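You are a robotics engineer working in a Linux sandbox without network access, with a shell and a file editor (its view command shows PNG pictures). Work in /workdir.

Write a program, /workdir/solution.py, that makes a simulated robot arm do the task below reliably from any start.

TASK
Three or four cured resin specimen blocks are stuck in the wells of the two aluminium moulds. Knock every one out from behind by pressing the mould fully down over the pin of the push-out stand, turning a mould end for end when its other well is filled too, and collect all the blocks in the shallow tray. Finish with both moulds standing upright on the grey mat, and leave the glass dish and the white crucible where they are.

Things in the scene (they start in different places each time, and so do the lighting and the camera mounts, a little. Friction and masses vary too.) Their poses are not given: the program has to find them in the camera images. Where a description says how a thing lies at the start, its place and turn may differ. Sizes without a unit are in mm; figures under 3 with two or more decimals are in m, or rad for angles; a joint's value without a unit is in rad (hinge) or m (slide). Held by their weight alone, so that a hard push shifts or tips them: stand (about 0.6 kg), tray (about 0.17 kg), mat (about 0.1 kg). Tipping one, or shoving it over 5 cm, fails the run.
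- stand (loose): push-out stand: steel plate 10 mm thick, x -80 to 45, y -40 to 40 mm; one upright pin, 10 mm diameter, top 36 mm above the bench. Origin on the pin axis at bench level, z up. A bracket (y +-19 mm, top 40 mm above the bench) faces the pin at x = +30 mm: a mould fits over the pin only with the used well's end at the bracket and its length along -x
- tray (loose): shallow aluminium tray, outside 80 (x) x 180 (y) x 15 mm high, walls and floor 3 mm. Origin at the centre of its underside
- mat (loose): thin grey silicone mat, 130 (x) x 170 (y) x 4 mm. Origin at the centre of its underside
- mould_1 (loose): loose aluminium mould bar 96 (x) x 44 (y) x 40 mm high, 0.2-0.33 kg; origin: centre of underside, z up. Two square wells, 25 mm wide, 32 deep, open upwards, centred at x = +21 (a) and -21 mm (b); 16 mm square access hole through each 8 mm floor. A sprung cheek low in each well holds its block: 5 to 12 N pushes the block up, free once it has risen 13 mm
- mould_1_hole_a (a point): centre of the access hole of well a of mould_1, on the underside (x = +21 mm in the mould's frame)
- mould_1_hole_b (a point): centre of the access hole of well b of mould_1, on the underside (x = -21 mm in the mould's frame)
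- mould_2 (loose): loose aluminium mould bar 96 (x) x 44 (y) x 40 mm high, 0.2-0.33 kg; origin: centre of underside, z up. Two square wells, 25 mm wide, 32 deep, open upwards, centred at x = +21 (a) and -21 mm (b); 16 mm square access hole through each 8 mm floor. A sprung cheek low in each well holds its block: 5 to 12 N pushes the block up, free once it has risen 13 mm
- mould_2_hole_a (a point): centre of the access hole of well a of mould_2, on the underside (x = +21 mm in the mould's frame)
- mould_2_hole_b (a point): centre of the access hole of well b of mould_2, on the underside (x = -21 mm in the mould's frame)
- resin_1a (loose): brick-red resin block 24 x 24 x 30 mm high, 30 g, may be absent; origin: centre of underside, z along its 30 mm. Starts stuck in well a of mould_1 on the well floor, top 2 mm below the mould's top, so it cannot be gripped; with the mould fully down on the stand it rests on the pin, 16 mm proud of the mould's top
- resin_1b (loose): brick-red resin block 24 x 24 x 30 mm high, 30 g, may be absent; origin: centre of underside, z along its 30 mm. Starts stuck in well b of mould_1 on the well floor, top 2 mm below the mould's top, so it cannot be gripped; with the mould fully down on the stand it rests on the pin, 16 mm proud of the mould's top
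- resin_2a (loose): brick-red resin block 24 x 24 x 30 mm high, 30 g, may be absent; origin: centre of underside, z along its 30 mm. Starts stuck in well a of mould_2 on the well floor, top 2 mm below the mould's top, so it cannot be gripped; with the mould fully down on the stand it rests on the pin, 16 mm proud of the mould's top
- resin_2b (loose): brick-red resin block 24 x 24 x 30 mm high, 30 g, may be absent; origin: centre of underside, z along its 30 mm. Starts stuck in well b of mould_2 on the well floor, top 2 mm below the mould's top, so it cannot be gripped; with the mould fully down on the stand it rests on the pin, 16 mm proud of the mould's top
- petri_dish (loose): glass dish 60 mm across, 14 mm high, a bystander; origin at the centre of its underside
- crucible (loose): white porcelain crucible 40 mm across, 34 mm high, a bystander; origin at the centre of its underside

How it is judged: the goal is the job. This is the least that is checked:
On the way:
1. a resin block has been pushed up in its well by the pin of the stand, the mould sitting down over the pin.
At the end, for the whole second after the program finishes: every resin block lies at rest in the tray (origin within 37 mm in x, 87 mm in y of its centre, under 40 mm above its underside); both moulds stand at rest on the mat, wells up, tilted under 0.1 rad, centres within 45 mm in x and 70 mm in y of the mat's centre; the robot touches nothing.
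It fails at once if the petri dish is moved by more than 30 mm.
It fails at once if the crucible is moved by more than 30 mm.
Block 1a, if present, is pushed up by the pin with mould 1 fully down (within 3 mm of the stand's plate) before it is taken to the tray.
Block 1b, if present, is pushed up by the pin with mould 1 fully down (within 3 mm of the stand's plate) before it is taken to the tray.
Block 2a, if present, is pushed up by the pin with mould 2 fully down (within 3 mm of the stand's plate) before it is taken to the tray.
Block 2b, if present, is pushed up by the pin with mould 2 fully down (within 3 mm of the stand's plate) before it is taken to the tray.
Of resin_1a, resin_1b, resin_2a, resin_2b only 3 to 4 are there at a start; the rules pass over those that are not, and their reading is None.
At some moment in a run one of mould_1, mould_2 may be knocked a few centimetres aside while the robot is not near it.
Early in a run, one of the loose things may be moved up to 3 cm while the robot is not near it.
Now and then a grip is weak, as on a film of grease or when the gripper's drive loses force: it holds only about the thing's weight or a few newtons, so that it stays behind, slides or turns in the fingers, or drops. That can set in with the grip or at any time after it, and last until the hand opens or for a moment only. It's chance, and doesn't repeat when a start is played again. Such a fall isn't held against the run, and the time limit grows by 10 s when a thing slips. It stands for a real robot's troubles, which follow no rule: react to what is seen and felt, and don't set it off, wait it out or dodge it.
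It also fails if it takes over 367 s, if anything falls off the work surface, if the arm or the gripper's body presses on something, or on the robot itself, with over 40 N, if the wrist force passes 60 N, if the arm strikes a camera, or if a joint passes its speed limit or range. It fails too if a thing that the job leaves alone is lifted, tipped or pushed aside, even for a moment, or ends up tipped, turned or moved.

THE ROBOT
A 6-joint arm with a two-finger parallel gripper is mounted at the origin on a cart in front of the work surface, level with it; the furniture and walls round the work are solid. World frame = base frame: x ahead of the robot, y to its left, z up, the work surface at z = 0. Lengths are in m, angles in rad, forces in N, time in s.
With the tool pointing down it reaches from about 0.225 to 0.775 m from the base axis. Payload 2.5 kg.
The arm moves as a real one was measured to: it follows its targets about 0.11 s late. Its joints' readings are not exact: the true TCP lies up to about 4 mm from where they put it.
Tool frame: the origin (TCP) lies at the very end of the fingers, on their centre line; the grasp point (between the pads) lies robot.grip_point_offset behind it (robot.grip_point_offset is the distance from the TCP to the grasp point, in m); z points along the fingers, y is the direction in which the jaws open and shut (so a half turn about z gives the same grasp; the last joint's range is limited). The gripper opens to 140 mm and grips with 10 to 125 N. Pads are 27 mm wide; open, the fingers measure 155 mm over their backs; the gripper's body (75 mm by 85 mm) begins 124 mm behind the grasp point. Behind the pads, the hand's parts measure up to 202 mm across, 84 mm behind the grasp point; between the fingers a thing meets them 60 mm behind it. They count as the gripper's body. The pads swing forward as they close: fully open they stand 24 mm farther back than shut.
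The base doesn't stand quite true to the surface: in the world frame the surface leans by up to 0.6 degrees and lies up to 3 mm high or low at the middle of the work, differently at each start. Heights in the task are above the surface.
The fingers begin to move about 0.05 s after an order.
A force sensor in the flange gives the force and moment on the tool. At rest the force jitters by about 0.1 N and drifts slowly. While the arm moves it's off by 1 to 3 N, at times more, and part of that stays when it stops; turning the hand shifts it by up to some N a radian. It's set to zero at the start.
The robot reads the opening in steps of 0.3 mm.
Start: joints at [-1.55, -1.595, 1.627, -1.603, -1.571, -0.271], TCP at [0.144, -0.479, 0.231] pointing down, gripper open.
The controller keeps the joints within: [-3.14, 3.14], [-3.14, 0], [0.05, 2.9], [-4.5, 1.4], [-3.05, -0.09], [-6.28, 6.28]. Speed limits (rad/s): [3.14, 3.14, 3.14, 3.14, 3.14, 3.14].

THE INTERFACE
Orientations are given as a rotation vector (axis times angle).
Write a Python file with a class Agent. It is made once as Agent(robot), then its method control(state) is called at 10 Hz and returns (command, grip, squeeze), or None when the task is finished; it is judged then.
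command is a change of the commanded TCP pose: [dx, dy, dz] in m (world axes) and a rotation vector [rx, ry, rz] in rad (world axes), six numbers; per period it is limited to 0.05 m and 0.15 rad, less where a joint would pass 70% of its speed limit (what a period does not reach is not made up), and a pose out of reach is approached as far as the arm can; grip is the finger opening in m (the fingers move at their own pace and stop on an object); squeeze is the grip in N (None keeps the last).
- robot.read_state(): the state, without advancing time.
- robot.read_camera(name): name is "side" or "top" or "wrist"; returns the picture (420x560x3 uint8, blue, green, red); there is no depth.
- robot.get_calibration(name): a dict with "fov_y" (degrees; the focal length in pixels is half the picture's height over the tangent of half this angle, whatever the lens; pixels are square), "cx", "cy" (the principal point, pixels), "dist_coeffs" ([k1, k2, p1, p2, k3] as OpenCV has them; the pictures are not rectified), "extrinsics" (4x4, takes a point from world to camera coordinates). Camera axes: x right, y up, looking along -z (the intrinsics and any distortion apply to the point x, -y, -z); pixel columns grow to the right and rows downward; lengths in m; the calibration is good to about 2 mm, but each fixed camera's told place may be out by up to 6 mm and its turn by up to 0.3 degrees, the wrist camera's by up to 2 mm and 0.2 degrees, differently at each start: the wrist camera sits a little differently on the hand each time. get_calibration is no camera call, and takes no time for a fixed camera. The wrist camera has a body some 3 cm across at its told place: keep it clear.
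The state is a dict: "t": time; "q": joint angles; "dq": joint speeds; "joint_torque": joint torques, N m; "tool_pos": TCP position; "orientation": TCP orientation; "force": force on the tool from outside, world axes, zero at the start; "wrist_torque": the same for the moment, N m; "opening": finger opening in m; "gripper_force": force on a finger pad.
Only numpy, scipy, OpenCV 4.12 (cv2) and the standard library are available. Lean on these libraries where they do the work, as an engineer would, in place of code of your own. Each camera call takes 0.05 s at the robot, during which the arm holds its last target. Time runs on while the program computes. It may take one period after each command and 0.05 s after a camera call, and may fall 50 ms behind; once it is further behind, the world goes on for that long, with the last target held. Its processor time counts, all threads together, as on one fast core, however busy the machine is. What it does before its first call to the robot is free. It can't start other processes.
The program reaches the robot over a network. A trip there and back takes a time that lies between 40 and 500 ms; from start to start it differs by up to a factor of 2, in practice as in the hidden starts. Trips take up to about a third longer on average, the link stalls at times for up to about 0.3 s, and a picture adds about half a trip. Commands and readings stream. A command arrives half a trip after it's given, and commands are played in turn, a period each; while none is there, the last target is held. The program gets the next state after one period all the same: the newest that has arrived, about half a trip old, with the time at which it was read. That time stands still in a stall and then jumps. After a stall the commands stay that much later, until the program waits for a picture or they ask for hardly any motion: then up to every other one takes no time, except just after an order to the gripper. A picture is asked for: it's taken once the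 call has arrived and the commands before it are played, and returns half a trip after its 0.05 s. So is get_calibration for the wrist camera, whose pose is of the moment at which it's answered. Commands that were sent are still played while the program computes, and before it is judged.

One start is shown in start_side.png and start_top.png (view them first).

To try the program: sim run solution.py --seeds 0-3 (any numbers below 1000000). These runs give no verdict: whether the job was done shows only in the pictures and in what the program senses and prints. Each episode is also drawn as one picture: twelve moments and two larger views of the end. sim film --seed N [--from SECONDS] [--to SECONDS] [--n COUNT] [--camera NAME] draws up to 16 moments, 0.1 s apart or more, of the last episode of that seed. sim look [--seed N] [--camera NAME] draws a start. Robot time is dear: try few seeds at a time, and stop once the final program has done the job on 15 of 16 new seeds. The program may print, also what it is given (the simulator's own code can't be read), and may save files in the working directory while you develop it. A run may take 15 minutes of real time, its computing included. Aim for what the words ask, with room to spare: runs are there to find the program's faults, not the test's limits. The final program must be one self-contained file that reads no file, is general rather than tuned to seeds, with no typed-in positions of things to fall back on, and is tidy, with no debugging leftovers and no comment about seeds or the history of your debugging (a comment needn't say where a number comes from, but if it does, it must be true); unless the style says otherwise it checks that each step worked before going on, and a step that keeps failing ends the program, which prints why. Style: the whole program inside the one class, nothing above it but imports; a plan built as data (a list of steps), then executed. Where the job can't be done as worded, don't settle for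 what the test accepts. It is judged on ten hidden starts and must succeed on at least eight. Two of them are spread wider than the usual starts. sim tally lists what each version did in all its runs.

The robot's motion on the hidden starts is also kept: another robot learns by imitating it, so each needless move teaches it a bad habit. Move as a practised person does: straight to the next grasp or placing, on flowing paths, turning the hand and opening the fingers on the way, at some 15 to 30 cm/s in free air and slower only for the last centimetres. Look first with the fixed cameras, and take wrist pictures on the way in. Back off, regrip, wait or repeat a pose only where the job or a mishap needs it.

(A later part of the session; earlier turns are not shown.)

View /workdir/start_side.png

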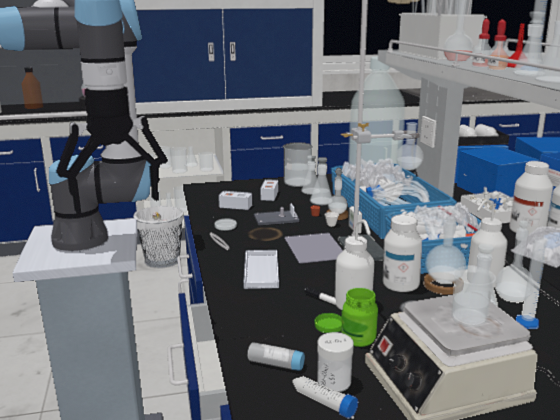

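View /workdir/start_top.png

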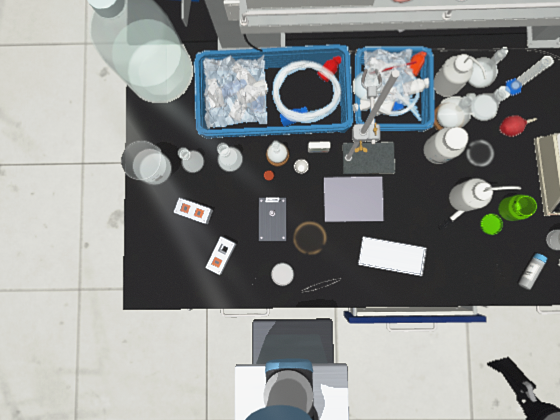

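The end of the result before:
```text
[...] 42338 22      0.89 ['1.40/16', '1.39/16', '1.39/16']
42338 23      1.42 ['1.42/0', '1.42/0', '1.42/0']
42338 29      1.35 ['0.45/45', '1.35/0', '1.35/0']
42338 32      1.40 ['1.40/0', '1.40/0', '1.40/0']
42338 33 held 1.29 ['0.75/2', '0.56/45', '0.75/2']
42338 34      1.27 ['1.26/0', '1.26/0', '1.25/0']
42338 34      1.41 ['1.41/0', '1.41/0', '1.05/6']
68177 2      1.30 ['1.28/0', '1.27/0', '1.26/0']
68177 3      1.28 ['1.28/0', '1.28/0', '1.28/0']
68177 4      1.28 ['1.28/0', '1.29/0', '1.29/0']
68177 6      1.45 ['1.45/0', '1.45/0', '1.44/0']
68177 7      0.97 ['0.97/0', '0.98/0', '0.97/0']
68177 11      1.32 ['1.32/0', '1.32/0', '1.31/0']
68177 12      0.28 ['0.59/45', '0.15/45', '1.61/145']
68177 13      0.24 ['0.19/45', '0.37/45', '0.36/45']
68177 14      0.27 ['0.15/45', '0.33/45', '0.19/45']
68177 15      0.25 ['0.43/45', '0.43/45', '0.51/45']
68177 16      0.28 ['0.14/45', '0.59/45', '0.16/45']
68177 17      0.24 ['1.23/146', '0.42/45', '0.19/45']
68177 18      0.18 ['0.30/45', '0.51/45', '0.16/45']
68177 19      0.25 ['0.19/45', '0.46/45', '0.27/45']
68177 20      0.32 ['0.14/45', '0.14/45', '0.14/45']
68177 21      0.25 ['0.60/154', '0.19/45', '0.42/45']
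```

```bash
cd /workdir && cat -n solution.py | sed -n 1,560p
```

```bash
cd /workdir && cat -n solution.py | sed -n 560,1100p
```

```text
     1	import itertools
     2	from collections import Counter
     3	from types import SimpleNamespace
     4	
     5	import cv2
     6	import numpy as np
     7	from scipy.optimize import least_squares
     8	from scipy.spatial import KDTree
     9	from scipy.spatial.transform import Rotation
    10	
    11	
    12	class Agent:
    13	    """Knocks the resin blocks out of two moulds on the push-out stand.
    14	
    15	    The top camera finds the things and the wrist camera measures each on the way in, both by fitting the outline of
    16	    its known box to the picture's edges. The job is a list of steps. A step that finds something amiss raises Mishap,
    17	    and the list is built afresh from what is then known.
    18	
    19	    Poses are 4x4 matrices. The hand frame lies at the TCP with z up along the fingers, y along the jaws' travel and x
    20	    towards the wrist camera. A target for the hand is the vector (x, y, z, yaw, pitch, roll). Units: m, rad, N, s.
    21	    """
    22	
    23	    class Mishap(Exception):
    24	        """A step did not work; the message says why."""
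    25	
    26	    # Opposite corners of each thing's box, in its own frame.
    27	    BOX = {
    28	        "mould": ((-0.048, -0.022, 0.0), (0.048, 0.022, 0.040)),
    29	        "mould's top": ((-0.048, -0.022, 0.039), (0.048, 0.022, 0.040)),
    30	        "stand": ((-0.080, -0.040, 0.0), (0.045, 0.040, 0.010)),
    31	        "pin": ((-0.005, -0.005, 0.0), (0.005, 0.005, 0.036)),
    32	        "bracket": ((0.030, -0.019, 0.0), (0.035, 0.019, 0.040)),
    33	        "tray": ((-0.040, -0.090, 0.0), (0.040, 0.090, 0.015)),
    34	        "mat": ((-0.065, -0.085, 0.0), (0.065, 0.085, 0.004)),
    35	        "block": ((-0.012, -0.012, 0.0), (0.012, 0.012, 0.030)),
    36	        "proud block": ((-0.012, -0.012, 0.0), (0.012, 0.012, 0.016)),
    37	        "lying block": ((-0.015, -0.012, 0.0), (0.015, 0.012, 0.024)),
    38	    }
    39	    WELL_X, MOULD_TOP, PLATE_TOP, PIN_TOP, MAT_TOP, TRAY_FLOOR = 0.021, 0.040, 0.010, 0.036, 0.004, 0.003
    40	    SCREWS = tuple(itertools.product((0.037, -0.072), (0.032, -0.032), (0.0105,)))  # bright heads on the stand's plate
    41	    SCREW_RADIUS = 0.0038
    42	    TRAY_SLOTS = ((0.015, -0.060), (-0.015, -0.020), (0.015, 0.020), (-0.015, 0.060))
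    43	    MAT_SLOT_Y = 0.043
    44	    REACH = (0.225, 0.775)
    45	    SURE, LIKELY = 0.9, 0.6  # scores of a mould's fit
    46	    UPRIGHT = np.cos(np.radians(35))  # a mould that leans further has fallen over
    47	
    48	    GRIP_HEIGHT = 0.017  # fingertips above a held mould's underside
    49	    PULLED_HANG = 0.017  # how far a block pulled from its well reaches below the fingertips
    50	    CARRY_HEIGHT = 0.060  # a carried thing's underside above the bench
    51	    LOOK_HEIGHT = 0.088  # empty fingertips above the bench, for pictures
    52	    MOULD_OPENING, BLOCK_OPENING = 0.062, 0.054
    53	    BLOCK_SQUEEZE, MOULD_SQUEEZE = 10.0, 13.0  # light, so that a jammed thing slides before the wrist is overloaded
    54	    FIRM_SQUEEZE = 18.0
    55	    SEAT_FORCE = 20.0  # well above what the tightest block takes
    56	    PLATE_SEEN_LOW = 0.002  # the dark plate looks about this much farther off than it feels
    57	
    58	    PERIOD = 0.1
    59	    FAST, NEAR, SLOW = 0.27, 0.16, 0.04
    60	    TURN_RATE = 1.3
    61	    YAW_LIMIT = 4.8  # keeps the last joint in its range anywhere over the bench
    62	    MAX_TRIES = 4
    63	
    64	    def __init__(self, robot):
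    65	        self.robot = robot
    66	        self.state = robot.read_state()
    67	        hand = self.hand()
    68	        self.target = self.target_of(hand, 0.0)
    69	        self.start_yaw = self.target[3]
    70	        self.last_move = np.zeros(6)
    71	        self.opening, self.squeeze = self.state["opening"], self.MOULD_SQUEEZE
    72	        self.calibration = {name: robot.get_calibration(name) for name in ("top", "wrist")}
    73	        self.hand_to_camera = self.calibration["wrist"]["extrinsics"] @ hand
    74	        self.jaw_offset = 0.0  # where the wrist camera sees the jaws' middle, along the hand's y
    75	        self.stand = self.tray = self.mat = None
    76	        self.clutter = self.red_clutter = None  # points of everything else that shows on the bench
    77	        self.plate = None  # the height at which a mould was last felt to sit on the stand
    78	        self.moulds = []
    79	        self.held = None  # the mould in the hand
    80	        self.in_hand = None  # its pose in the hand frame
    81	        self.block_hang = None  # how far the block in the hand reaches below the fingertips
    82	        self.last_felt = None  # the hand's pose when the pads last felt what they held
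    83	        self.lost_block = None  # where a block left the hand
    84	        self.stored = []  # (x, y, half width) of each block in the tray's frame
    85	        self.program = self.execute([("survey",)])
    86	
    87	    def control(self, state):
    88	        self.state = state
    89	        return next(self.program, None)
    90	
    91	    # ---------------------------------------------------------------- the plan
    92	
    93	    def make_plan(self):
    94	        """The steps that remain, each as (method, arguments...)."""
    95	        if not self.moulds:
    96	            return [("survey",)]
    97	        plan = []
    98	        if self.lost_block is not None:
    99	            plan += [("fetch_block",), ("store_block",)]
   100	        elif self.block_hang is not None:
   101	            plan += [("store_block",)]
   102	        urgency = lambda mould: (mould is self.held, mould.astray, mould.begun)
   103	        for index, mould in sorted(enumerate(self.moulds), key=lambda item: urgency(item[1]), reverse=True):
   104	            grasp, press, park = ("grasp_mould", index), ("press_mould", index), ("park_mould", index)
   105	            steps = [grasp, press, ("take_block", index), ("store_block",)] * len(mould.stuck)
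   106	            if not mould.parked:
   107	                steps += [grasp, park]
   108	            if mould is self.held:
   109	                steps = [("put_aside", index)] + steps if mould.astray else steps[1:]
   110	            elif mould.pose[2, 2] < self.UPRIGHT:
   111	                steps = [("grasp_fallen", index), ("put_aside", index)] + steps
   112	            plan += steps
   113	        return plan + [("inspect",)]
   114	
   115	    def execute(self, plan):
   116	        """Run the steps. One that returns True has changed what is left to do."""
   117	        failures = Counter()
   118	        while plan:
   119	            step = plan.pop(0)
   120	            try:
   121	                replan = yield from getattr(self, step[0])(*step[1:])
   122	            except self.Mishap as mishap:
   123	                key = (step, len(self.stored))
   124	                failures[key] += 1
   125	                print(f"{self.state['t']:.1f} s, {step[0]}: {mishap}")
   126	                if failures[key] > self.MAX_TRIES:
   127	                    print(f"Stopped: {step[0]} failed {failures[key]} times, last because {mishap}.")
   128	                    return
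   129	                replan = True
   130	            if replan:
   131	                plan = self.make_plan()
   132	        print(f"Done: {len(self.stored)} blocks in the tray, both moulds on the mat.")
   133	
   134	    # ---------------------------------------------------------------- the steps
   135	
   136	    def survey(self):
   137	        """Find everything in the top camera's picture."""
   138	        yield self.command(self.target)
   139	        view = self.top_view()
   140	        found = {}
   141	        for kind, count in (("tray", 1), ("mat", 1), ("stand", 1), ("mould's top", 2)):
   142	            found[kind] = self.find_on_bench(view, kind)[:count]
   143	            if len(found[kind]) < count:
   144	                raise self.Mishap(f"the top camera does not show the {kind}")
   145	            for pose in found[kind]:
   146	                self.hide_box(view, kind, pose, margin=1)
   147	        (self.tray,), (self.mat,), (stand,) = found["tray"], found["mat"], found["stand"]
   148	        shiny = [(x, y, 0.012) for x in (0.036, 0.040) for y in (-0.012, 0.0, 0.012)] + [(0, 0, self.PIN_TOP)]
   149	        self.stand = max((stand, stand @ self.frame((-0.035, 0, 0), np.pi)),
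   150	                         key=lambda pose: self.look_up(view, view.grey, pose, shiny).mean())
   151	        # stuck: the filled wells; astray: it may lie any way up; slid: it gave way in the fingers at its last press.
   152	        self.moulds = [SimpleNamespace(pose=pose, stuck=self.filled_wells(view, pose), begun=False, parked=False,
   153	                                       astray=False, slid=False)
   154	                       for pose in sorted(found["mould's top"], key=lambda pose: self.distance(pose, self.stand))]
   155	        self.clutter, self.red_clutter = self.find_clutter(view)
   156	        return True
   157	
   158	    def grasp_mould(self, index):
   159	        """Grip a mould across its width."""
   160	        mould = self.moulds[index]
   161	        view = yield from self.look_at_mould(mould)
   162	        if mould.pose[2, 2] < self.UPRIGHT:
   163	            raise self.Mishap("the mould has fallen over")
   164	        tilted = mould.pose[2, 2] < np.cos(0.06)
   165	        if not mould.stuck and not tilted and self.well_placed(mould):
   166	            mould.parked, mould.astray = True, False
   167	            return True
   168	        if not mould.stuck and self.check_parked(view):
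   169	            return True
   170	        for other in self.moulds:
   171	            if not other.begun and other is not mould and self.distance(other.pose, mould.pose) < 0.14:
   172	                self.locate_mould(view, other, self.SURE)
   173	        yaw = self.nearest_yaw(self.yaw_of(mould.pose), np.pi)
   174	        centred = mould.pose @ self.frame((0, 0, self.GRIP_HEIGHT), yaw - self.yaw_of(mould.pose))
   175	        options = [(centred @ self.frame((shift, -self.jaw_offset, 0)), opening)
   176	                   for shift in (0, 0.012, -0.012, 0.026, -0.026) for opening in (self.MOULD_OPENING, 0.054)]
   177	        squeeze = self.FIRM_SQUEEZE if mould.slid and mould.stuck else self.MOULD_SQUEEZE
   178	        obstacles = np.concatenate([self.obstacles(mould), self.clutter]) if mould.astray else self.obstacles(mould)
   179	        width = yield from self.grip(options, obstacles, squeeze, doubtful=tilted)
   180	        if not 0.041 < width < 0.046:
   181	            mould.astray = True
   182	            yield from self.release(self.MOULD_OPENING)
   183	            raise self.Mishap(f"the jaws shut to {width * 1000:.0f} mm, which is not a mould's width")
   184	        seen = np.linalg.inv(self.hand()) @ mould.pose
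   185	        self.in_hand = self.frame((seen[0, 3], self.jaw_offset, seen[2, 3]), np.pi * (seen[0, 0] < 0))
   186	        self.held, mould.begun, mould.astray = mould, True, False
   187	        return True
   188	
   189	    def press_mould(self, index):
   190	        """Bring a filled well over the pin, press the mould down on the plate and let go."""
   191	        mould = self.moulds[index]
   192	        well = min(mould.stuck, key=lambda well: self.press_cost(mould, well, self.target[3], self.in_hand))
   193	        over_pin = lambda height: self.carrying(self.stand @ self.frame((-self.WELL_X, 0, height), np.pi * (well < 0)))
   194	        yield from self.travel(over_pin(self.CARRY_HEIGHT))
   195	        view = yield from self.locate_stand(lambda: over_pin(self.CARRY_HEIGHT))
   196	        if well not in mould.stuck:
   197	            return True
   198	        self.check_parked(view)
   199	        if self.plate is None:
   200	            seat, doubt = over_pin(self.PLATE_TOP + self.PLATE_SEEN_LOW), 0.003
   201	        else:
   202	            seat, doubt = over_pin(self.plate - self.stand[2, 3]), 0.0
   203	        pressed = self.pushed_up(self.SEAT_FORCE)
   204	        yield from self.move((self.raised(seat, 0.038), self.NEAR), (self.raised(seat, doubt), self.SLOW), until=pressed)
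   205	        firm = yield from self.feel_towards(self.raised(seat, -0.006 - doubt), pressed)
   206	        shortfall = self.state["tool_pos"][2] - seat[2]
   207	        if firm and shortfall > 0.012:
   208	            raise self.Mishap("the mould jammed before it was down over the pin")
   209	        mould.pose = self.level(self.hand() @ self.in_hand)
   210	        yield from self.release(self.BLOCK_OPENING)
   211	        if not firm or abs(shortfall) > 0.003 + doubt:
   212	            mould.astray, mould.slid, self.plate = True, True, None
   213	            raise self.Mishap("the mould slid in the fingers")
   214	        self.plate, mould.slid = mould.pose[2, 3], False
   215	        mould.stuck.remove(well)
   216	
   217	    def take_block(self, index):
   218	        """Slide the open fingers up the seated mould and grip the block that stands proud of it."""
   219	        mould = self.moulds[index]
   220	        well = 1 if mould.pose[:2, 0] @ self.stand[:2, 0] > 0 else -1
   221	        grasp = self.above(mould.pose @ self.frame((well * self.WELL_X, 0, 0)), self.MOULD_TOP + 0.003)
   222	        yield from self.move((grasp, self.NEAR))
   223	        width = yield from self.close(self.BLOCK_SQUEEZE)
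   224	        if not 0.020 < width < 0.028:
   225	            mould.stuck.append(well)
   226	            mould.astray = True
   227	            yield from self.release(self.MOULD_OPENING)
   228	            raise self.Mishap("no block stands proud of the mould")
   229	        self.block_hang = self.PULLED_HANG
   230	
   231	    def store_block(self):
   232	        """Set the block in the hand down in a free place in the tray."""
   233	        slot = self.tray_slot()
   234	        over_slot = lambda height: self.above(self.tray @ self.frame((*slot, 0)), height + self.block_hang)
   235	        yield from self.travel(over_slot(self.CARRY_HEIGHT), clear=self.stand[2, 3] + 0.072 + self.block_hang)
   236	        view = yield from self.wrist_view()
   237	        self.tray = self.locate(view, "tray", self.tray)
   238	        touched = self.pushed_up(6.0)
   239	        yield from self.move((over_slot(0.045), self.NEAR), (over_slot(0.014), self.NEAR),
   240	                             (over_slot(self.TRAY_FLOOR + 0.001), self.SLOW), until=touched)
   241	        yield from self.settle(until=touched)
   242	        yield from self.release(self.state["opening"] + 0.012)
   243	        self.stored.append((*slot, 0.012))
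   244	        return True
   245	
   246	    def park_mould(self, index):
   247	        """Stand the empty mould on the mat, beside the other."""
   248	        mould = self.moulds[index]
   249	        yield from self.travel(self.raised(self.carrying(self.mat_place(mould)), self.CARRY_HEIGHT))
< truncated lines 250-322 >
...09 < width < 0.10:
   323	            mould.pose = self.level(mould.pose)
   324	            yield from self.release(opening)
   325	            raise self.Mishap(f"the jaws shut to {width * 1000:.0f} mm, which is not a mould's length")
   326	        self.held, self.in_hand = mould, np.linalg.inv(self.hand()) @ mould.pose
   327	
   328	    def put_aside(self, index):
   329	        """Stand a badly held mould on a free part of the bench, as near upright as the hand can turn it."""
   330	        mould = self.moulds[index]
   331	        spot = self.free_spot(mould)
   332	        roll = np.arctan2(self.in_hand[2, 1], self.in_hand[2, 2])
   333	        place = self.frame(spot, np.arctan2(spot[1], spot[0]), roll=roll - np.clip(roll, -0.8, 0.8))
   334	        place = min((place, self.frame(spot, np.pi) @ self.frame(-spot) @ place),
   335	                    key=lambda pose: abs(self.carrying(pose)[3] - self.target[3]))
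   336	        place[2, 3] += spot[2] - self.surface("mould", place)[:, 2].min()
   337	        yield from self.travel(self.raised(self.carrying(place), 0.075), clear=self.target[2] + 0.06)
   338	        opening = self.state["opening"] + 0.02
   339	        firm = yield from self.set_down(mould, place, 0.015, opening)
   340	        mould.astray = not firm or abs(roll) > 0.3
   341	        hand = self.frame(self.target[:3], *self.target[3:])
   342	        yield from self.move((self.target_of(hand @ self.frame((0, 0, 0.07)), self.target[3]), self.NEAR))
   343	        return True
   344	
   345	    # ---------------------------------------------------------------- gripping and setting down
   346	
   347	    def grip(self, options, obstacles, squeeze, doubtful):
   348	        """Come down to the first of these (hand pose, opening) that leaves the fingers room; returns the width gripped.
   349	
   350	        If the pose is doubtful or the room is tight, the last part is done by feel.
   351	        """
   352	        grasp, self.opening = max(options, key=lambda option: min(self.finger_room(*option, obstacles), 0.004))
   353	        backed_off = lambda distance: self.target_of(grasp @ self.frame((0, 0, distance)), self.target[3])
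   354	        if doubtful or self.finger_room(grasp, self.opening, obstacles) < 0.003:
   355	            yield from self.move((backed_off(0.06), self.NEAR), (backed_off(0.026), self.NEAR))
   356	            yield from self.settle()
   357	            yield from self.feel_towards(backed_off(0), self.pushed_up(8.0))
   358	        else:
   359	            yield from self.move((backed_off(0.048), self.NEAR), (backed_off(0), self.NEAR))
   360	        return (yield from self.close(squeeze))
   361	
   362	    def set_down(self, mould, place, doubt, opening):
   363	        """Lower the held mould until it is felt to stand, and let go; returns whether it was felt.
   364	
   365	        doubt is how far the height of the place may be out.
   366	        """
   367	        touched, goal = self.pushed_up(8.0), self.carrying(place)
   368	        yield from self.move((self.raised(goal, 0.048), self.NEAR), (self.raised(goal, doubt + 0.010), self.NEAR),
   369	                             (self.raised(goal, doubt), self.SLOW), until=touched)
   370	        firm = yield from self.feel_towards(self.raised(goal, -doubt - 0.005), touched)
   371	        mould.pose = self.level(place)
   372	        yield from self.release(opening)
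   373	        return firm
   374	
   375	    # ---------------------------------------------------------------- choices
   376	
   377	    def nearest_yaw(self, yaw, period=2 * np.pi, reference=None):
   378	        """The yaw, give or take whole periods, that the hand turns to most easily."""
   379	        reference = self.target[3] if reference is None else reference
   380	        options = [option for option in yaw + period * np.arange(-8, 9) if abs(option) < self.YAW_LIMIT]
   381	        return min(options, key=lambda option: abs(option - reference) + 0.1 * abs(option - self.start_yaw))
   382	
   383	    def mat_yaw(self):
   384	        """Along the mat's x with the camera on the robot's side, away from the tall things behind the mat."""
   385	        outwards = self.mat[:2, 0] @ self.mat[:2, 3] > 0
   386	        return self.yaw_of(self.mat) + np.pi * outwards
   387	
   388	    def press_cost(self, mould, well, yaw, in_hand):
   389	        """How much turning lies between this hand yaw and the mat, if this well is pressed first."""
   390	        press = self.nearest_yaw(self.yaw_of(self.stand) + np.pi * (well * in_hand[0, 0] < 0), reference=yaw)
   391	        last = press + np.pi * (len(mould.stuck) - 1)
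   392	        return abs(press - yaw) + abs((last - self.mat_yaw() + np.pi) % (2 * np.pi) - np.pi)
   393	
   394	    def grasp_yaw(self, mould):
   395	        """The way round to grip a mould that saves most turning."""
   396	        def cost(yaw):
   397	            in_hand = self.frame(yaw=self.yaw_of(mould.pose) - yaw)
   398	            if not mould.stuck:
   399	                return abs(yaw - self.target[3]) + 3 * abs(self.nearest_yaw(self.mat_yaw(), reference=yaw) - yaw)
   400	            return 1.1 * abs(yaw - self.target[3]) + min(self.press_cost(mould, well, yaw, in_hand) for well in mould.stuck)
   401	
   402	        along = self.yaw_of(mould.pose)
   403	        return min((self.nearest_yaw(along), self.nearest_yaw(along + np.pi)), key=cost)
   404	
   405	    def mat_place(self, mould):
   406	        """The pose for the held mould on the mat: the far half first, and with room for the fingers beside the other."""
   407	        others = [other.pose for other in self.moulds if other is not mould and other.begun]
   408	        side = -np.copysign(1, self.apply(np.linalg.inv(self.mat), (others + [self.stand])[0][:3, 3])[1])
   409	        turn = self.mat_yaw() - self.yaw_of(self.mat)
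   410	        x, yaw = 0.008 * np.cos(turn), turn + np.pi * (self.in_hand[0, 0] < 0)
   411	        places = [self.mat @ self.frame((x, side * y, self.MAT_TOP), yaw)
   412	                  for y in np.arange(self.MAT_SLOT_Y, 0.085, 0.004)]
   413	        if not others:
   414	            return places[0]
   415	        points = self.surface("mould", others[0])
   416	        return max(places, key=lambda place: min(np.abs(self.apply(np.linalg.inv(place), points)[:, 1]).min(), 0.046))
   417	
   418	    def free_spot(self, mould):
   419	        """The place on the bench, well within reach, that is farthest from everything but this mould."""
   420	        taken = np.concatenate([self.clutter, self.obstacles(mould), self.surface("mat", self.mat)])
   421	        grid = self.bench_grid()
   422	        mid_reach = np.abs(np.linalg.norm(grid, axis=1) - np.mean(self.REACH)) < 0.07
   423	        spots = grid[mid_reach & (np.abs(grid[:, 1]) < 0.7 * grid[:, 0])]
   424	        return spots[KDTree(taken[:, :2]).query(spots[:, :2])[0].argmax()] + (0, 0, self.stand[2, 3])
   425	
   426	    def bench_grid(self):
   427	        near, far = self.REACH
   428	        return np.stack(np.meshgrid(np.arange(near, far, 0.008), np.arange(-far, far, 0.008), [0.0]), -1).reshape(-1, 3)
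   429	
   430	    def tray_slot(self):
   431	        """The first of the usual places in the tray that leaves the fingers room, else the roomiest place."""
   432	        places = [*self.TRAY_SLOTS, *itertools.product((0.018, -0.018), np.linspace(-0.063, 0.063, 15))]
   433	        gaps = lambda x, y: [max(abs(x - u) - 0.0135, abs(y - v) - 0.025) - half for u, v, half in self.stored]
   434	        return max(places, key=lambda place: min(gaps(*place) + [0.004]))
   435	
   436	    def ground(self, point):
   437	        """The height of whatever lies under a point."""
   438	        things = [("stand", self.stand, self.PLATE_TOP), ("mat", self.mat, self.MAT_TOP),
   439	                  ("tray", self.tray, self.TRAY_FLOOR)]
   440	        things += [("mould", mould.pose, self.MOULD_TOP) for mould in self.moulds]
   441	        heights = [pose[2, 3] + top for kind, pose, top in things if self.covers(kind, pose, point)]
   442	        return max(heights, default=self.stand[2, 3])
   443	
   444	    def surface(self, kind, pose):
   445	        """Points spread through a thing's box."""
   446	        axes = [np.linspace(low, high, int((high - low) / 0.006) + 2) for low, high in zip(*self.BOX[kind])]
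   447	        return self.apply(pose, np.stack(np.meshgrid(*axes), -1).reshape(-1, 3))
   448	
   449	    def obstacles(self, skip=None):
   450	        """Points of the things that the fingers could meet, leaving out one mould and whatever is inside it."""
   451	        things = [(kind, self.stand) for kind in ("stand", "pin", "bracket")] + [("tray", self.tray)]
   452	        things += [("mould", mould.pose) for mould in self.moulds if mould is not skip]
   453	        things += [("block", self.tray @ self.frame((x, y, self.TRAY_FLOOR))) for x, y, _ in self.stored]
   454	        points = np.concatenate([self.surface(*thing) for thing in things])
   455	        return points if skip is None else points[~self.covers("mould", skip.pose, points)]
   456	
   457	    def covers(self, kind, pose, points):
   458	        """Whether points lie over or under a thing."""
   459	        (low, high), local = np.array(self.BOX[kind])[:, :2], self.apply(np.linalg.inv(pose), points)[..., :2]
   460	        return np.all((low < local) & (local < high), axis=-1)
   461	
   462	    def finger_room(self, hand, opening, obstacles):
   463	        """The least distance from the open fingers to the obstacle points; negative inside a finger."""
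   464	        x, y, z = self.apply(np.linalg.inv(hand), obstacles).T
   465	        outside = np.abs(y) - (opening / 2 + 0.008 + 0.3 * np.maximum(z, 0))
   466	        return np.max([np.abs(x) - 0.0135, outside, -z], axis=0).min()
   467	
   468	    # ---------------------------------------------------------------- motion
   469	
   470	    def command(self, target):
   471	        """The command that takes the hand from the last target to this one."""
   472	        turn = Rotation.from_euler("ZYX", target[3:]) * Rotation.from_euler("ZYX", self.target[3:]).inv()
   473	        self.last_move = target - self.target
   474	        self.target = np.array(target)
   475	        return [*self.last_move[:3], *turn.as_rotvec()], self.opening, self.squeeze
   476	
   477	    def move(self, *legs, until=None):
   478	        """Follow straight legs, each (target, speed), with the corners and ends smoothed.
   479	
   480	        until is called every period, and ends the move early if it returns True.
   481	        """
   482	        points, times = [self.target], [0.0]
   483	        for target, speed in legs:
   484	            change = target - points[-1]
   485	            swing = np.arctan2(target[1], target[0]) - np.arctan2(points[-1][1], points[-1][0])
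   486	            turn = max(np.linalg.norm(change[3:]), 0.8 * abs(change[3] - swing), 2 * np.linalg.norm(change[4:]))
   487	            times.append(times[-1] + max(np.linalg.norm(change[:3]) / speed, turn / self.TURN_RATE, 0.01))
   488	            points.append(target)
   489	        lags = np.linspace(0, 0.4, 21)
   490	        window = np.hanning(21) / np.hanning(21).sum()
   491	        for tick in range(1, int(np.ceil((times[-1] + lags[-2]) / self.PERIOD)) + 1):
   492	            yield from self.check_hold()
   493	            if until and until():
   494	                return
   495	            moments = tick * self.PERIOD - lags
   496	            yield self.command(np.array([window @ np.interp(moments, times, axis) for axis in np.transpose(points)]))
   497	
   498	    def travel(self, goal, opening=None, clear=None):
   499	        """Rise to the height clear (the goal's by default) and cross to the goal, turning and opening on the way."""
   500	        start, clear = self.target, goal[2] if clear is None else clear
   501	        legs = [(self.raised(start, clear - start[2]), self.NEAR)] if start[2] < clear - 0.003 else []
   502	
   503	        def open_jaws():
   504	            if opening and (self.opening == 0 or np.linalg.norm(self.target[:3] - start[:3]) > 0.04):
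   505	                self.opening = opening
   506	
   507	        yield from self.move(*legs, (goal, self.FAST), until=open_jaws)
   508	        self.opening = opening or self.opening
   509	
   510	    def feel_towards(self, goal, until):
   511	        """Creep towards the goal until the test is met; returns whether it was.
   512	
   513	        The target never leads the measured position by much over 2 mm, which bounds the force however late the
   514	        readings are.
   515	        """
   516	        start = self.target.copy()
   517	        length = max(np.linalg.norm(goal[:3] - start[:3]), 1e-6)
   518	        direction = (goal - start) / length
   519	        sent = 0.0
   520	        for _ in range(300):
   521	            yield from self.check_hold()
   522	            if until():
   523	                return True
   524	            reached = (self.state["tool_pos"] - start[:3]) @ direction[:3]
   525	            if reached > length - 0.0006:
   526	                break
   527	            sent = np.clip(reached + 0.0022, sent, min(sent + 0.0012, length))
   528	            yield self.command(start + sent * direction)
   529	        return False
   530	
   531	    def arrived(self):
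   532	        return np.linalg.norm(self.state["tool_pos"] - self.target[:3]) < 0.003
   533	
   534	    def pushed_up(self, force):
   535	        """A test of whether the hand is pushed up by this much more than it is now."""
   536	        unloaded = self.state["force"][2]
   537	        return lambda: self.state["force"][2] - unloaded > force
   538	
   539	    def settle(self, until=None):
   540	        """Wait for the readings to show that the hand has arrived."""
   541	        for _ in range(15):
   542	            yield from self.check_hold()
   543	            if self.arrived() or until and until():
   544	                return
   545	            yield self.command(self.target)
   546	
   547	    def close(self, squeeze):
   548	        """Shut the jaws; returns the width at which they stop."""
   549	        start, self.opening, self.squeeze = self.opening, 0.0, squeeze
   550	        for _ in range(30):
   551	            before = self.state
   552	            yield self.command(self.target)
   553	            width = self.state["opening"]
   554	            still = self.state["t"] > before["t"] + 0.04 and abs(width - before["opening"]) < 0.0005
   555	            if self.arrived() and width < start - 0.003 and (still or self.state["gripper_force"] > 0.8 * squeeze):
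   556	                break
   557	        self.last_felt = self.hand()
   558	        return self.state["opening"]
   559	
   560	    def release(self, opening):
```

```text
   560	    def release(self, opening):
   561	        """Ease off any push and open the jaws."""
   562	        self.held = self.block_hang = None
   563	        push = self.state["tool_pos"][2] - self.target[2]
   564	        if push > 0.001 and self.opening == 0:
   565	            yield self.command(self.raised(self.target, push - 0.0005))
   566	        self.opening = opening
   567	        for _ in range(2):
   568	            yield self.command(self.target)
   569	
   570	    def check_hold(self):
   571	        """If what was in the hand is gone, note where, brake and raise Mishap."""
   572	        mould = self.held
   573	        if self.state["gripper_force"] > 0.3:
   574	            self.last_felt = self.hand()
   575	        if self.state["opening"] > (0.036 if mould else 0.016 if self.block_hang is not None else -1):
   576	            return
   577	        if mould:
   578	            mould.pose = self.level(self.last_felt @ self.in_hand)
   579	            mould.pose[2, 3], mould.astray = self.stand[2, 3], True
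   580	        else:
   581	            self.lost_block = self.last_felt
   582	        self.held = self.block_hang = None
   583	        for share in (0.6, 0.4):
   584	            yield self.command(self.target + share * self.last_move * [1, 1, self.last_move[2] > 0, 1, 1, 1])
   585	        raise self.Mishap(f"the {'mould' if mould else 'block'} slipped out of the fingers")
   586	
   587	    # ---------------------------------------------------------------- finding things
   588	
   589	    def top_view(self):
   590	        return self.make_view("top", self.robot.read_camera("top"), self.calibration["top"]["extrinsics"])
   591	
   592	    def wrist_view(self):
   593	        """A wrist picture taken at rest, with the hand's own parts masked."""
   594	        for _ in range(5):
   595	            yield self.command(self.target)
   596	            picture = self.robot.read_camera("wrist")
   597	            self.state = self.robot.read_state()
   598	            if np.abs(self.state["dq"]).max() < 0.02:
   599	                break
   600	        hand = self.hand()
   601	        actual = self.target_of(hand, self.target[3])
   602	        if np.linalg.norm(actual[:3] - self.target[:3]) > 0.002 or np.linalg.norm(actual[3:] - self.target[3:]) > 0.01:
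   603	            self.target = actual
   604	        yield from self.check_hold()
   605	        view = self.make_view("wrist", picture, self.hand_to_camera @ np.linalg.inv(hand))
   606	        view.hand = hand
   607	        self.hide_hand(view, hand, self.state["opening"])
   608	        return view
   609	
   610	    def find_on_bench(self, view, kind):
   611	        """Poses of the things of this kind within the arm's reach, best first."""
   612	        near, far = self.REACH
   613	        poses = []
   614	        for guess in self.search(view, kind, self.frame(((near + far) / 2, 0, 0)), ((far - near) / 2, 0.8 * far),
   615	                                 np.radians(np.arange(-90, 90, 5)), count=5, step=0.003):
   616	            fit = self.fit([view], kind, guess, (0.005, 0.005, 0.003, 0.1, 1e-4, 1e-4), (3, 2))
   617	            if not self.shows(view, kind, fit.pose) or kind == "mould's top" and not self.filled_wells(view, fit.pose):
   618	                continue
   619	            if fit.support > 0.55 and all(self.distance(fit.pose, pose) > 0.04 for pose in poses):
   620	                poses.append(self.level(fit.pose))
   621	        return poses
   622	
   623	    def find_clutter(self, view):
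   624	        """Points, as high as a small vessel, where unnamed things stand out from the dark bench: all, and the red ones."""
   625	        for mould in self.moulds:
   626	            self.hide_box(view, "mould", mould.pose, margin=3)
   627	        grid = self.bench_grid() + (0, 0, 0.035)
   628	        images = self.channel(view, "stand"), view.red, view.free
   629	        shade, red, free = (self.look_up(view, image, np.eye(4), grid) for image in images)
   630	        bright, red = (shade > 1.8 * np.percentile(shade, 30)) & (free > 0), (red > 125) & (free > 0)
   631	        return grid[bright | red], grid[red]
   632	
   633	    def candidates(self, view, kind, guess, half, turn):
   634	        """Fits of a level thing in a wrist picture: at the guess if that is plainly right, else also from a search
   635	        within half (m) and turn (degrees) of it. Fits at an unlikely height score less, as do moulds without wells."""
   636	        def fits(pose):
   637	            for reaches in ((5, 3, 2), (2, 2))[:1 + (kind == "mould")]:
   638	                fit = self.fit([view], kind, pose, (0.005, 0.005, 0.003, 0.1, 0.004, 0.004), reaches)
   639	                if kind == "mould" and fit.score < fit.support + 0.08:
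   640	                    fit.score /= 2
   641	                fit.score -= 20 * max(abs(fit.pose[2, 3] - guess[2, 3]) - 0.007, 0)
   642	                yield fit
   643	
   644	        found, plain = [], {"mould": 1.2, "stand": 1.0, "tray": 0.85, "mat": 0.85}.get(kind, np.inf)
   645	        for fit in fits(guess):
   646	            if fit.support > 0.85 and fit.score > plain and fit.spread < 0.0005:
   647	                return [fit]
   648	            found.append(fit)
   649	        turns = np.radians(np.arange(-turn, turn + 1, 4))
   650	        poses = self.search(view, kind, guess, (half, half), turns, count=6 if kind == "mould" else 2)
   651	        return found + [fit for pose in poses for fit in fits(pose)]
   652	
   653	    def locate(self, view, kind, guess):
   654	        """The tray's or the mat's pose from a wrist picture."""
   655	        best = max(self.candidates(view, kind, guess, 0.05, 24), key=lambda fit: fit.score)
   656	        if best.support < 0.5:
   657	            raise self.Mishap(f"the wrist camera does not show the {kind}")
   658	        return self.level(best.pose)
   659	
   660	    def locate_mould(self, view, mould, least):
   661	        """Look for a level mould near its last pose; returns the score, and takes the pose if that reaches least."""
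   662	        others = [other.pose for other in self.moulds if other is not mould and other is not self.held]
   663	        half, turn = (0.1, 88) if mould.astray else (0.07, 60)
   664	        fits = [fit for fit in self.candidates(view, "mould", mould.pose, half, turn)
   665	                if all(self.distance(fit.pose, pose) > 0.035 for pose in others)]
   666	        best = max(fits, key=lambda fit: fit.score, default=SimpleNamespace(score=0.0))
   667	        if best.score >= least:
   668	            mould.pose = self.level(best.pose)
   669	        return best.score
   670	
   671	    def look_at_mould(self, mould):
   672	        """Go over a mould, measure how it lies and see which wells are filled; returns the view from above."""
   673	        hover = self.above(mould.pose, self.LOOK_HEIGHT + 0.025 * mould.astray, self.grasp_yaw(mould))
   674	        yield from self.travel(hover, self.MOULD_OPENING, None if mould.astray else self.stand[2, 3] + 0.07)
   675	        view = yield from self.wrist_view()
   676	        if self.locate_mould(view, mould, least=0.25) < (1.05 if mould.astray else self.SURE):
   677	            mould.astray = True
   678	            along = self.frame((*mould.pose[:2, 3], self.stand[2, 3]), self.nearest_yaw(self.yaw_of(mould.pose), np.pi))
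   679	            inwards = np.copysign(0.11, along[:2, 1] @ ((np.mean(self.REACH), 0) - along[:2, 3]))
   680	            yield from self.travel(self.above(along @ self.frame((-0.05, inwards, 0)), self.LOOK_HEIGHT + 0.025))
   681	            self.locate_astray([view, (yield from self.wrist_view())], mould)
   682	        if mould.pose[2, 2] > self.UPRIGHT:
   683	            mould.stuck = self.filled_wells(view, mould.pose)
   684	        return view
   685	
   686	    def locate_astray(self, views, mould):
   687	        """Update the pose of a mould that may lie any way up, from pictures taken from two sides."""
   688	        middle = self.frame((0, 0, self.MOULD_TOP / 2))
   689	        turned = lambda pose, pitch, roll: pose @ middle @ self.frame(pitch=pitch, roll=roll) @ np.linalg.inv(middle)
   690	        slack, fits = (0.01, 0.01, 0.01, 0.1, 0.15, 0.2), []
   691	        for pitch, roll in np.radians(((0, 0), (0, 90), (16, 0), (-16, 0), (0, 22), (0, -22), (0, 45), (16, 90), (-16, 90))):
   692	            guess = turned(self.level(mould.pose), pitch, roll)
   693	            guess[2, 3] += self.stand[2, 3] + 0.005 - self.surface("mould", guess)[:, 2].min()
   694	            for view in views:
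   695	                for pose in self.search(view, "mould", guess, (0.08, 0.08), np.radians(np.arange(-90, 90, 6))):
   696	                    fits.append(self.fit(views, "mould", pose, slack, (9, 5, 2)))
   697	        apart = lambda pose: all(self.distance(pose, other.pose) > 0.035 for other in self.moulds if other is not mould)
   698	        fits = sorted((fit for fit in fits if apart(fit.pose)), key=lambda fit: -fit.score)
   699	        fits += [self.fit(views, "mould", turned(fit.pose, 0, quarter * np.pi / 2), slack)
   700	                 for fit in fits[:2] for quarter in range(4)]
   701	        best = max(fits, key=lambda fit: fit.score, default=None)
   702	        if best is None or best.score < 0.7:
   703	            guesses = [pose for view in views for pose in self.search(
   704	                view, "mould", self.level(mould.pose), (0.2, 0.2), np.radians(np.arange(-90, 90, 6)), count=3, step=0.003)]
   705	            fits = [self.fit(views, "mould", pose, slack, (9, 5, 2)) for pose in guesses if apart(pose)]
   706	            if fits:
   707	                mould.pose = self.level(max(fits, key=lambda fit: fit.score).pose)
   708	                mould.pose[2, 3] = self.stand[2, 3]
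   709	            raise self.Mishap("the mould is not where it was expected")
   710	        mould.pose = best.pose
   711	
   712	    def locate_stand(self, hover):
   713	        """Measure the held mould and the stand in one picture, so that the camera's own error cancels."""
   714	        for _ in range(3):
   715	            view = yield from self.wrist_view()
   716	            self.measure_held(view, exact=True)
   717	            best = max(self.candidates(view, "stand", self.stand, 0.045, 24), key=lambda fit: fit.score)
   718	            if best.score > 0.5:
   719	                shift = self.distance(best.pose, self.stand)
   720	                self.stand = self.level(best.pose)
   721	                if best.score > 0.68 and best.spread < 0.0005 and shift < 0.02:
   722	                    return view
   723	                yield from self.move((hover(), self.NEAR))
   724	            else:
   725	                yield from self.move((self.target_of(self.hand() @ self.frame((-0.035, 0, 0.01)), self.target[3]), self.NEAR))
   726	        raise self.Mishap("the wrist camera does not show the stand clearly")
   727	
   728	    def measure_held(self, view, exact):
   729	        """Update the held mould's pose in the hand, and mask it in the view. Unless exact, a faint outline will do."""
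   730	        best = self.fit([view], "mould", view.hand @ self.in_hand, (0.003, 0.002, 0.002, 0.01, 0.01, 0.003))
   731	        if best.score < 0.9:
   732	            pads = self.frame((0, 0, 0.012))
   733	            for drop, pitch in itertools.product((0, 0.007, 0.014, -0.012), np.radians((0, 8, -8, 18, -18, 30, -30))):
   734	                guess = view.hand @ pads @ self.frame((0, 0, -drop), pitch=pitch) @ np.linalg.inv(pads) @ self.in_hand
   735	                fit = self.fit([view], "mould", guess, (0.006, 0.001, 0.006, 0.01, 0.1, 0.003), (8, 4, 2))
   736	                if fit.score > best.score + 0.05:
   737	                    best = fit
   738	        seen = best.score > (0.65 if exact else 0.4)
   739	        if seen:
   740	            self.in_hand = np.linalg.inv(view.hand) @ best.pose
   741	        overlap = self.apply(self.in_hand, (0, 0, self.MOULD_TOP))[2]
   742	        if not seen or self.in_hand[2, 2] < np.cos(np.radians(20)) or exact and overlap < 0.011:
   743	            self.held.astray = True
   744	            raise self.Mishap("the mould has shifted too far in the fingers")
   745	        if exact:
   746	            self.jaw_offset = self.in_hand[1, 3]
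   747	        self.held.stuck = self.filled_wells(view, best.pose)
   748	        self.hide_box(view, "mould", best.pose)
   749	
   750	    def check_parked(self, view):
   751	        """Whether this picture shows a parked mould knocked out of place; if so it is to be parked again."""
   752	        for mould in self.moulds:
   753	            before = mould.pose
   754	            if mould.parked and self.shows(view, "mould", mould.pose):
   755	                self.locate_mould(view, mould, least=1.0)
   756	                mould.parked = self.distance(before, mould.pose) < 0.012 or self.well_placed(mould)
   757	                if not mould.parked:
   758	                    return True
   759	        return False
   760	
   761	    def well_placed(self, mould):
   762	        """Whether a mould stands wholly on its own half of the mat."""
   763	        x, y, _ = self.apply(np.linalg.inv(self.mat), self.surface("mould", mould.pose)).T
   764	        (half_x, half_y, _), side = self.BOX["mat"][1], np.sign(y.mean())
   765	        return np.abs(x).max() < half_x + 0.004 and 0.004 < (side * y).min() and (side * y).max() < half_y - 0.002
   766	
   767	    def search_block(self):
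   768	        """Look for the lost block, first from over the place of the loss; returns its rough pose and the last view."""
   769	        yaw = self.target[3]
   770	        for place, back, height in ((self.lost_block, 0.0, 0.10), (self.lost_block, 0.10, 0.13),
   771	                                    (self.tray, 0.03, 0.13), (self.stand, 0.03, 0.13)):
   772	            place = self.frame((*place[:2, 3], self.stand[2, 3]), yaw) @ self.frame((-back, 0, 0))
   773	            yield from self.travel(self.above(place, height, yaw), self.MOULD_OPENING)
   774	            view = yield from self.wrist_view()
   775	            for mould in self.moulds:
   776	                if not mould.parked and self.distance(mould.pose, place) < 0.2:
   777	                    self.locate_mould(view, mould, least=1.0)
   778	            poses = self.loose_blocks(view)
   779	            if poses:
   780	                return min(poses, key=lambda pose: self.distance(pose, self.lost_block)), view
   781	        raise self.Mishap("the block that slipped is not in sight")
   782	
   783	    def hide_known_blocks(self, view):
   784	        for mould in self.moulds:
   785	            for well in mould.stuck:
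   786	                self.hide_box(view, "block", mould.pose @ self.frame((well * self.WELL_X, 0, 0.008)), margin=3)
   787	        for x, y, half in self.stored:
   788	            corners = list(itertools.product((x - half, x + half), (y - half, y + half), (0, 0.034)))
< truncated lines 230-301 >
... grown by margin pixels."""
   861	        hull = cv2.convexHull(np.rint(self.project(view, points)).astype(np.int32))
   862	        cv2.fillConvexPoly(view.free, hull, 0)
   863	        cv2.polylines(view.free, [hull], True, 0, 2 * margin)
   864	
   865	    def hide_box(self, view, kind, pose, margin=2):
   866	        self.hide(view, self.apply(pose, list(itertools.product(*zip(*self.BOX[kind])))), margin)
   867	
   868	    def hide_hand(self, view, hand, opening):
   869	        """Mask the fingers and the gripper's body. A finger's sections are (half width, inner y, outer y, z)."""
   870	        gap, tip = opening / 2, self.pad_setback(opening)
   871	        sections = [(0.0135, gap, gap + 0.008, tip), (0.0135, gap, gap + 0.020, tip + 0.038),
   872	                    (0.0135, gap, gap + 0.032, tip + 0.050), (0.016, 0.012, 0.062, 0.140)]
   873	        for side, pair in itertools.product((1, -1), zip(sections, sections[1:])):
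   874	            corners = [(x, side * y, z) for half, *span, z in pair for x in (half, -half) for y in span]
   875	            self.hide(view, self.apply(hand, corners))
   876	        self.hide(view, self.apply(hand, list(itertools.product((-0.018, 0.018), (-0.045, 0.045), (0.143, 0.170)))))
   877	
   878	    def edges(self, view, kind, pose, spacing):
   879	        """A thing's visible edges: (points in its own frame, normal in the picture towards the bright side, on outline).
   880	
   881	        Besides its outline, a mould has inner edges: those between its faces, and the rims of its wells and holes.
   882	        The stand's are the rims of its screw heads.
   883	        """
   884	        ends = np.array(self.BOX[kind])
   885	        eye = self.apply(np.linalg.inv(pose), view.eye)
   886	        facing = np.array([eye < ends[0], eye > ends[1]], int)
   887	        in_picture = lambda points: self.project(view, self.apply(pose, points))
   888	        lines = []
   889	        for along, i, j in itertools.product(range(3), (0, 1), (0, 1)):
   890	            u, v = (along + 1) % 3, (along + 2) % 3
   891	            line = ends.copy()
   892	            line[:, u], line[:, v] = ends[i, u], ends[j, v]
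   893	            if facing[i, u] + facing[j, v] == 1:
   894	                lines.append((line, ends.mean(0), True))
   895	            elif facing[i, u] and facing[j, v] and kind == "mould":
   896	                lines.append((line, ends.mean(0), False))
   897	        for face, half in ((0, 0.008), (1, 0.0125)):
   898	            for x in (self.WELL_X, -self.WELL_X) if kind == "mould" and facing[face, 2] else ():
   899	                centre = np.array([x, 0, ends[face, 2]])
   900	                rim = centre + half * np.array([(1, 1, 0), (1, -1, 0), (-1, -1, 0), (-1, 1, 0), (1, 1, 0)])
   901	                lines += [(rim[k:k + 2], rim[k] + rim[k + 1] - centre, False) for k in range(4)]
   902	        hull = cv2.convexHull(in_picture(list(itertools.product(*ends.T))).astype(np.float32))
   903	        found = []
   904	        for line, bright, outer in lines:
   905	            a, b, towards = in_picture([*line, bright])
   906	            length = np.linalg.norm(b - a)
   907	            count = min(int((length - 3) / spacing), 200)
   908	            if count > 0 and (outer or cv2.pointPolygonTest(hull, tuple((a + b) / 2), True) > 3.5):
   909	                normal = np.array([a[1] - b[1], b[0] - a[0]]) / length
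   910	                share = (1.5 + (length - 3) * (np.arange(count) + 0.5) / count) / length
   911	                points = line[0] + share[:, None] * (line[1] - line[0])
   912	                found.append((points, np.copysign(1, normal @ (towards - a)) * normal, outer))
   913	        screws = self.SCREWS if kind == "stand" and spacing < 4 else ()
   914	        for screw, angle in itertools.product(screws, np.arange(12) * np.pi / 6):
   915	            point = screw + self.SCREW_RADIUS * np.array([np.cos(angle), np.sin(angle), 0])
   916	            inwards = np.diff(in_picture([point, screw]), axis=0)[0]
   917	            if np.linalg.norm(inwards) > 2:
   918	                found.append((point[None], inwards / np.linalg.norm(inwards), False))
   919	        return found
   920	
   921	    @staticmethod
   922	    def channel(view, kind):
   923	        """The image in which a thing is brighter than its surroundings.
   924	
   925	        For the tray it is capped, so that only the border with the dark bench shows and not the inner walls. For the
   926	        dark stand, brown stains are taken out.
   927	        """
   928	        if kind == "tray":
   929	            return np.minimum(view.grey, 2.4 * np.percentile(view.grey[::8, ::8], 35) + 10)
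   930	        if "block" in kind:
   931	            return view.red + 50
   932	        if kind == "stand":
   933	            return np.maximum(view.grey - 1.1 * np.maximum(view.colour[..., 2] - view.colour[..., 0], 0), view.grey / 3)
   934	        return view.grey
   935	
   936	    @staticmethod
   937	    def reversed_weight(kind):
   938	        """What an edge counts for if it is bright on the wrong side, as a shaded mould's is on a sunlit mat."""
   939	        return 0.5 if kind == "mould" else 0.0
   940	
   941	    def search(self, view, kind, guess, half, turns, count=1, step=0.002):
   942	        """The best matches of the box's outline, slid within +-half of the guess and turned by each of turns."""
   943	        middle = self.apply(guess, np.mean(self.BOX[kind], axis=0))
   944	        margin = int(np.linalg.norm(np.ptp(self.BOX[kind], axis=0)) / 2 / step) + 12
   945	        cols, rows = 2 * np.rint(np.divide(half, step)).astype(int) + 1
   946	        origin = middle - step * np.array([cols // 2 + margin, rows // 2 + margin, 0])
   947	        to_picture = view.matrix @ np.array([[step, 0, origin[0]], [0, step, origin[1]], [0, 0, origin[2]], [0, 0, 1]])
   948	        plan = SimpleNamespace(matrix=np.linalg.inv(to_picture) @ view.matrix, eye=view.eye)
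   949	        warp = lambda image: cv2.warpPerspective(image, to_picture, (cols + 2 * margin, rows + 2 * margin),
   950	                                                 flags=cv2.INTER_LINEAR | cv2.WARP_INVERSE_MAP)
   951	        level = cv2.GaussianBlur(warp(np.log(self.channel(view, kind) + 10)), (0, 0), 0.9)
   952	        gx, gy = (cv2.Sobel(level, cv2.CV_32F, *order) for order in ((1, 0), (0, 1)))
   953	        hidden = cv2.erode(warp(view.free), None) == 0
   954	        best, best_turn = np.zeros((rows, cols), np.float32), np.zeros((rows, cols))
   955	        placed = lambda place, turn: self.frame(place, turn) @ self.frame(-middle) @ guess
   956	        for turn in turns:
   957	            pose = placed(middle, turn)
   958	            total, samples = np.zeros_like(best), 0
   959	            for points, normal, _ in self.edges(plan, kind, pose, 4):
   960	                nx, ny = map(float, normal)
   961	                across = gx * nx + gy * ny
   962	                match = np.clip(np.abs(across) - 1.5 * np.abs(gx * ny - gy * nx), 0, 1)
   963	                match[across < 0] *= self.reversed_weight(kind)
   964	                match[hidden] = 0.3
   965	                offsets = self.project(plan, self.apply(pose, points)) - self.project(plan, middle)
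   966	                for col, row in np.clip(np.rint(offsets).astype(int) + margin, 0, 2 * margin):
   967	                    total += match[row:row + rows, col:col + cols]
   968	                samples += len(points)
   969	            total /= samples
   970	            best_turn[total > best] = turn
   971	            best = np.maximum(best, total)
   972	        found = []
   973	        for _ in range(count):
   974	            col, row = cv2.minMaxLoc(best)[3]
   975	            found.append(placed(origin + step * np.array([col + margin, row + margin, 0]), best_turn[row, col]))
   976	            cv2.circle(best, (col, row), int(min(half) / 6 / step), 0, -1)
   977	        return found
   978	
   979	    def match_edges(self, view, kind, pose, reach):
   980	        """Points on the box's unhidden edges, each with the picture's edge within reach pixels across it, if any."""
   981	        edges = self.edges(view, kind, pose, 2) or [(np.zeros((1, 3)), np.zeros(2), True)]
   982	        points = np.concatenate([edge[0] for edge in edges])
   983	        normals, outer = (np.repeat([edge[k] for edge in edges], [len(edge[0]) for edge in edges], axis=0) for k in (1, 2))
   984	        pixels = self.project(view, self.apply(pose, points))
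   985	        free = self.sample(view.free, pixels[None])[0] > 0
   986	        offsets = np.arange(-reach - 1.5, reach + 1.6, 0.25)
   987	        profile = self.sample(self.channel(view, kind), pixels[:, None] + offsets[:, None] * normals[:, None])
   988	        rise, offsets = profile[:, 8:] - profile[:, :-8], offsets[4:-4]
   989	        worth = np.where(rise > 0, 1.0, self.reversed_weight(kind))
   990	        rise = np.abs(rise)
   991	        contrast = rise / (profile[:, 8:] + profile[:, :-8] + 20)
   992	        peak = (rise >= np.roll(rise, 1, 1)) & (rise >= np.roll(rise, -1, 1)) & (np.abs(offsets) <= reach)
   993	        peak &= contrast > (0.025 if kind == "mould" else 0.05)
   994	        merit = peak * worth * np.minimum(contrast, 0.15 if kind == "mould" else 0.4) * np.exp(-0.5 * (offsets / reach) ** 2)
   995	        around = np.clip(merit.argmax(1)[:, None] + np.arange(-4, 5), 0, len(offsets) - 1)
   996	        weight = np.take_along_axis(rise, around, 1)
   997	        weight = np.maximum(weight - 0.6 * weight[:, 4:5], 1e-6)
   998	        targets = pixels + normals * np.average(offsets[around], axis=1, weights=weight)[:, None]
   999	        return SimpleNamespace(view=view, points=points[free], normals=normals[free], outer=outer[free],
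  1000	                               targets=targets[free], found=merit.any(1)[free])
  1001	
  1002	    def fit(self, views, kind, guess, slack, reaches=(5, 3, 2)):
  1003	        """Fit the box to the pictures' edges. slack: the guess's likely error in its own x, y, z, yaw, pitch and roll.
  1004	
  1005	        Returns the pose, the share of its unhidden outline that lies on edges in the pictures (support), that share
  1006	        plus the evidence of its inner edges (score), and how uncertain its place is (spread). Glare makes aluminium
  1007	        look wider by a fraction of a pixel; for a mould that margin is fitted along with the pose.
  1008	        """
  1009	        middle = self.frame(np.mean(self.BOX[kind], axis=0))
  1010	        before, after = guess @ middle, np.linalg.inv(middle)
  1011	        moved = lambda x: before @ self.frame(x[:3] * slack[:3], *(x[3:6] * slack[3:])) @ after
  1012	        glare = lambda x: {"mould": 0.4 + 0.15 * x[6], "tray": 0.8}.get(kind, 0.0)
  1013	
  1014	        def errors(x):
  1015	            pose = moved(x)
  1016	            return np.concatenate([((self.project(m.view, self.apply(pose, m.points)) - m.targets) * m.normals).sum(1)
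  1017	                                   - glare(x) * m.outer for m in matches])
  1018	
  1019	        x = np.zeros(7)
  1020	        for reach in reaches:
  1021	            matches = [self.match_edges(view, kind, moved(x), reach) for view in views]
  1022	            found, outer = (np.concatenate([getattr(m, name) for m in matches]) for name in ("found", "outer"))
  1023	            if (found & outer).sum() < 12:
  1024	                return SimpleNamespace(pose=guess, support=0.0, score=0.0, spread=1.0)
  1025	            damped = lambda e: e / (1 + (5 * e / reach) ** 2) ** 0.4
  1026	            residuals = lambda x: np.concatenate([(damped(errors(x)) * np.where(outer, 1, 0.8))[found], x])
  1027	            result = least_squares(residuals, x, method="lm", max_nfev=64, xtol=1e-3, ftol=1e-3)
  1028	            x = result.x
  1029	        on_edge = found & (np.abs(errors(x)) < views[0].tolerance)
  1030	        support = on_edge[outer].mean()
  1031	        variance = np.diag(np.linalg.inv(result.jac.T @ result.jac))
  1032	        return SimpleNamespace(pose=moved(x), support=support,
  1033	                               score=support + (on_edge[~outer] - 0.3).sum() / max(outer.sum(), 150 * len(views)),
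  1034	                               spread=(np.sqrt(variance[:2]) * slack[:2]).max())
  1035	
  1036	    # ---------------------------------------------------------------- geometry
  1037	
  1038	    @staticmethod
  1039	    def frame(xyz=(0, 0, 0), yaw=0.0, pitch=0.0, roll=0.0):
  1040	        pose = np.eye(4)
  1041	        pose[:3, :3] = Rotation.from_euler("ZYX", [yaw, pitch, roll]).as_matrix()
  1042	        pose[:3, 3] = xyz
  1043	        return pose
  1044	
  1045	    @staticmethod
  1046	    def apply(pose, points):
  1047	        return np.asarray(points, float) @ pose[:3, :3].T + pose[:3, 3]
  1048	
  1049	    @staticmethod
  1050	    def yaw_of(pose):
  1051	        return np.arctan2(pose[1, 0], pose[0, 0])
  1052	
  1053	    @staticmethod
  1054	    def distance(pose, other):
  1055	        return np.linalg.norm(pose[:2, 3] - other[:2, 3])
  1056	
  1057	    @staticmethod
  1058	    def raised(target, height):
  1059	        return target + [0, 0, height, 0, 0, 0]
  1060	
  1061	    @staticmethod
  1062	    def pad_setback(opening):
  1063	        """How far behind the TCP the fingertips stand at this opening."""
  1064	        return 0.1 * (1 - np.sqrt(1 - (opening / 0.2 - 0.05) ** 2))
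  1065	
  1066	    def level(self, pose):
  1067	        return self.frame(pose[:3, 3], self.yaw_of(pose))
  1068	
  1069	    def hand(self):
  1070	        """The hand's pose as last read."""
  1071	        pose = self.frame(self.state["tool_pos"])
  1072	        pose[:3, :3] = Rotation.from_rotvec(self.state["orientation"]).as_matrix() @ np.diag([1, -1, -1])
  1073	        return pose
  1074	
  1075	    @staticmethod
  1076	    def target_of(pose, near_yaw):
  1077	        """The target for a hand pose, with its yaw within half a turn of near_yaw."""
  1078	        yaw, pitch, roll = Rotation.from_matrix(pose[:3, :3]).as_euler("ZYX")
  1079	        return np.array([*pose[:3, 3], near_yaw + (yaw - near_yaw + np.pi) % (2 * np.pi) - np.pi, pitch, roll])
  1080	
  1081	    def above(self, pose, height, yaw=None):
  1082	        """The target for the upright hand with its jaws centred over a pose; by default in line with it."""
  1083	        yaw = self.nearest_yaw(self.yaw_of(pose), np.pi) if yaw is None else yaw
  1084	        return self.target_of(self.frame(pose[:3, 3] + (0, 0, height), yaw) @ self.frame((0, -self.jaw_offset, 0)), yaw)
  1085	
  1086	    def carrying(self, pose):
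  1087	        """The target that brings the held mould to a pose."""
  1088	        hand = pose @ np.linalg.inv(self.in_hand)
  1089	        return self.target_of(hand, self.nearest_yaw(self.yaw_of(hand)))
```

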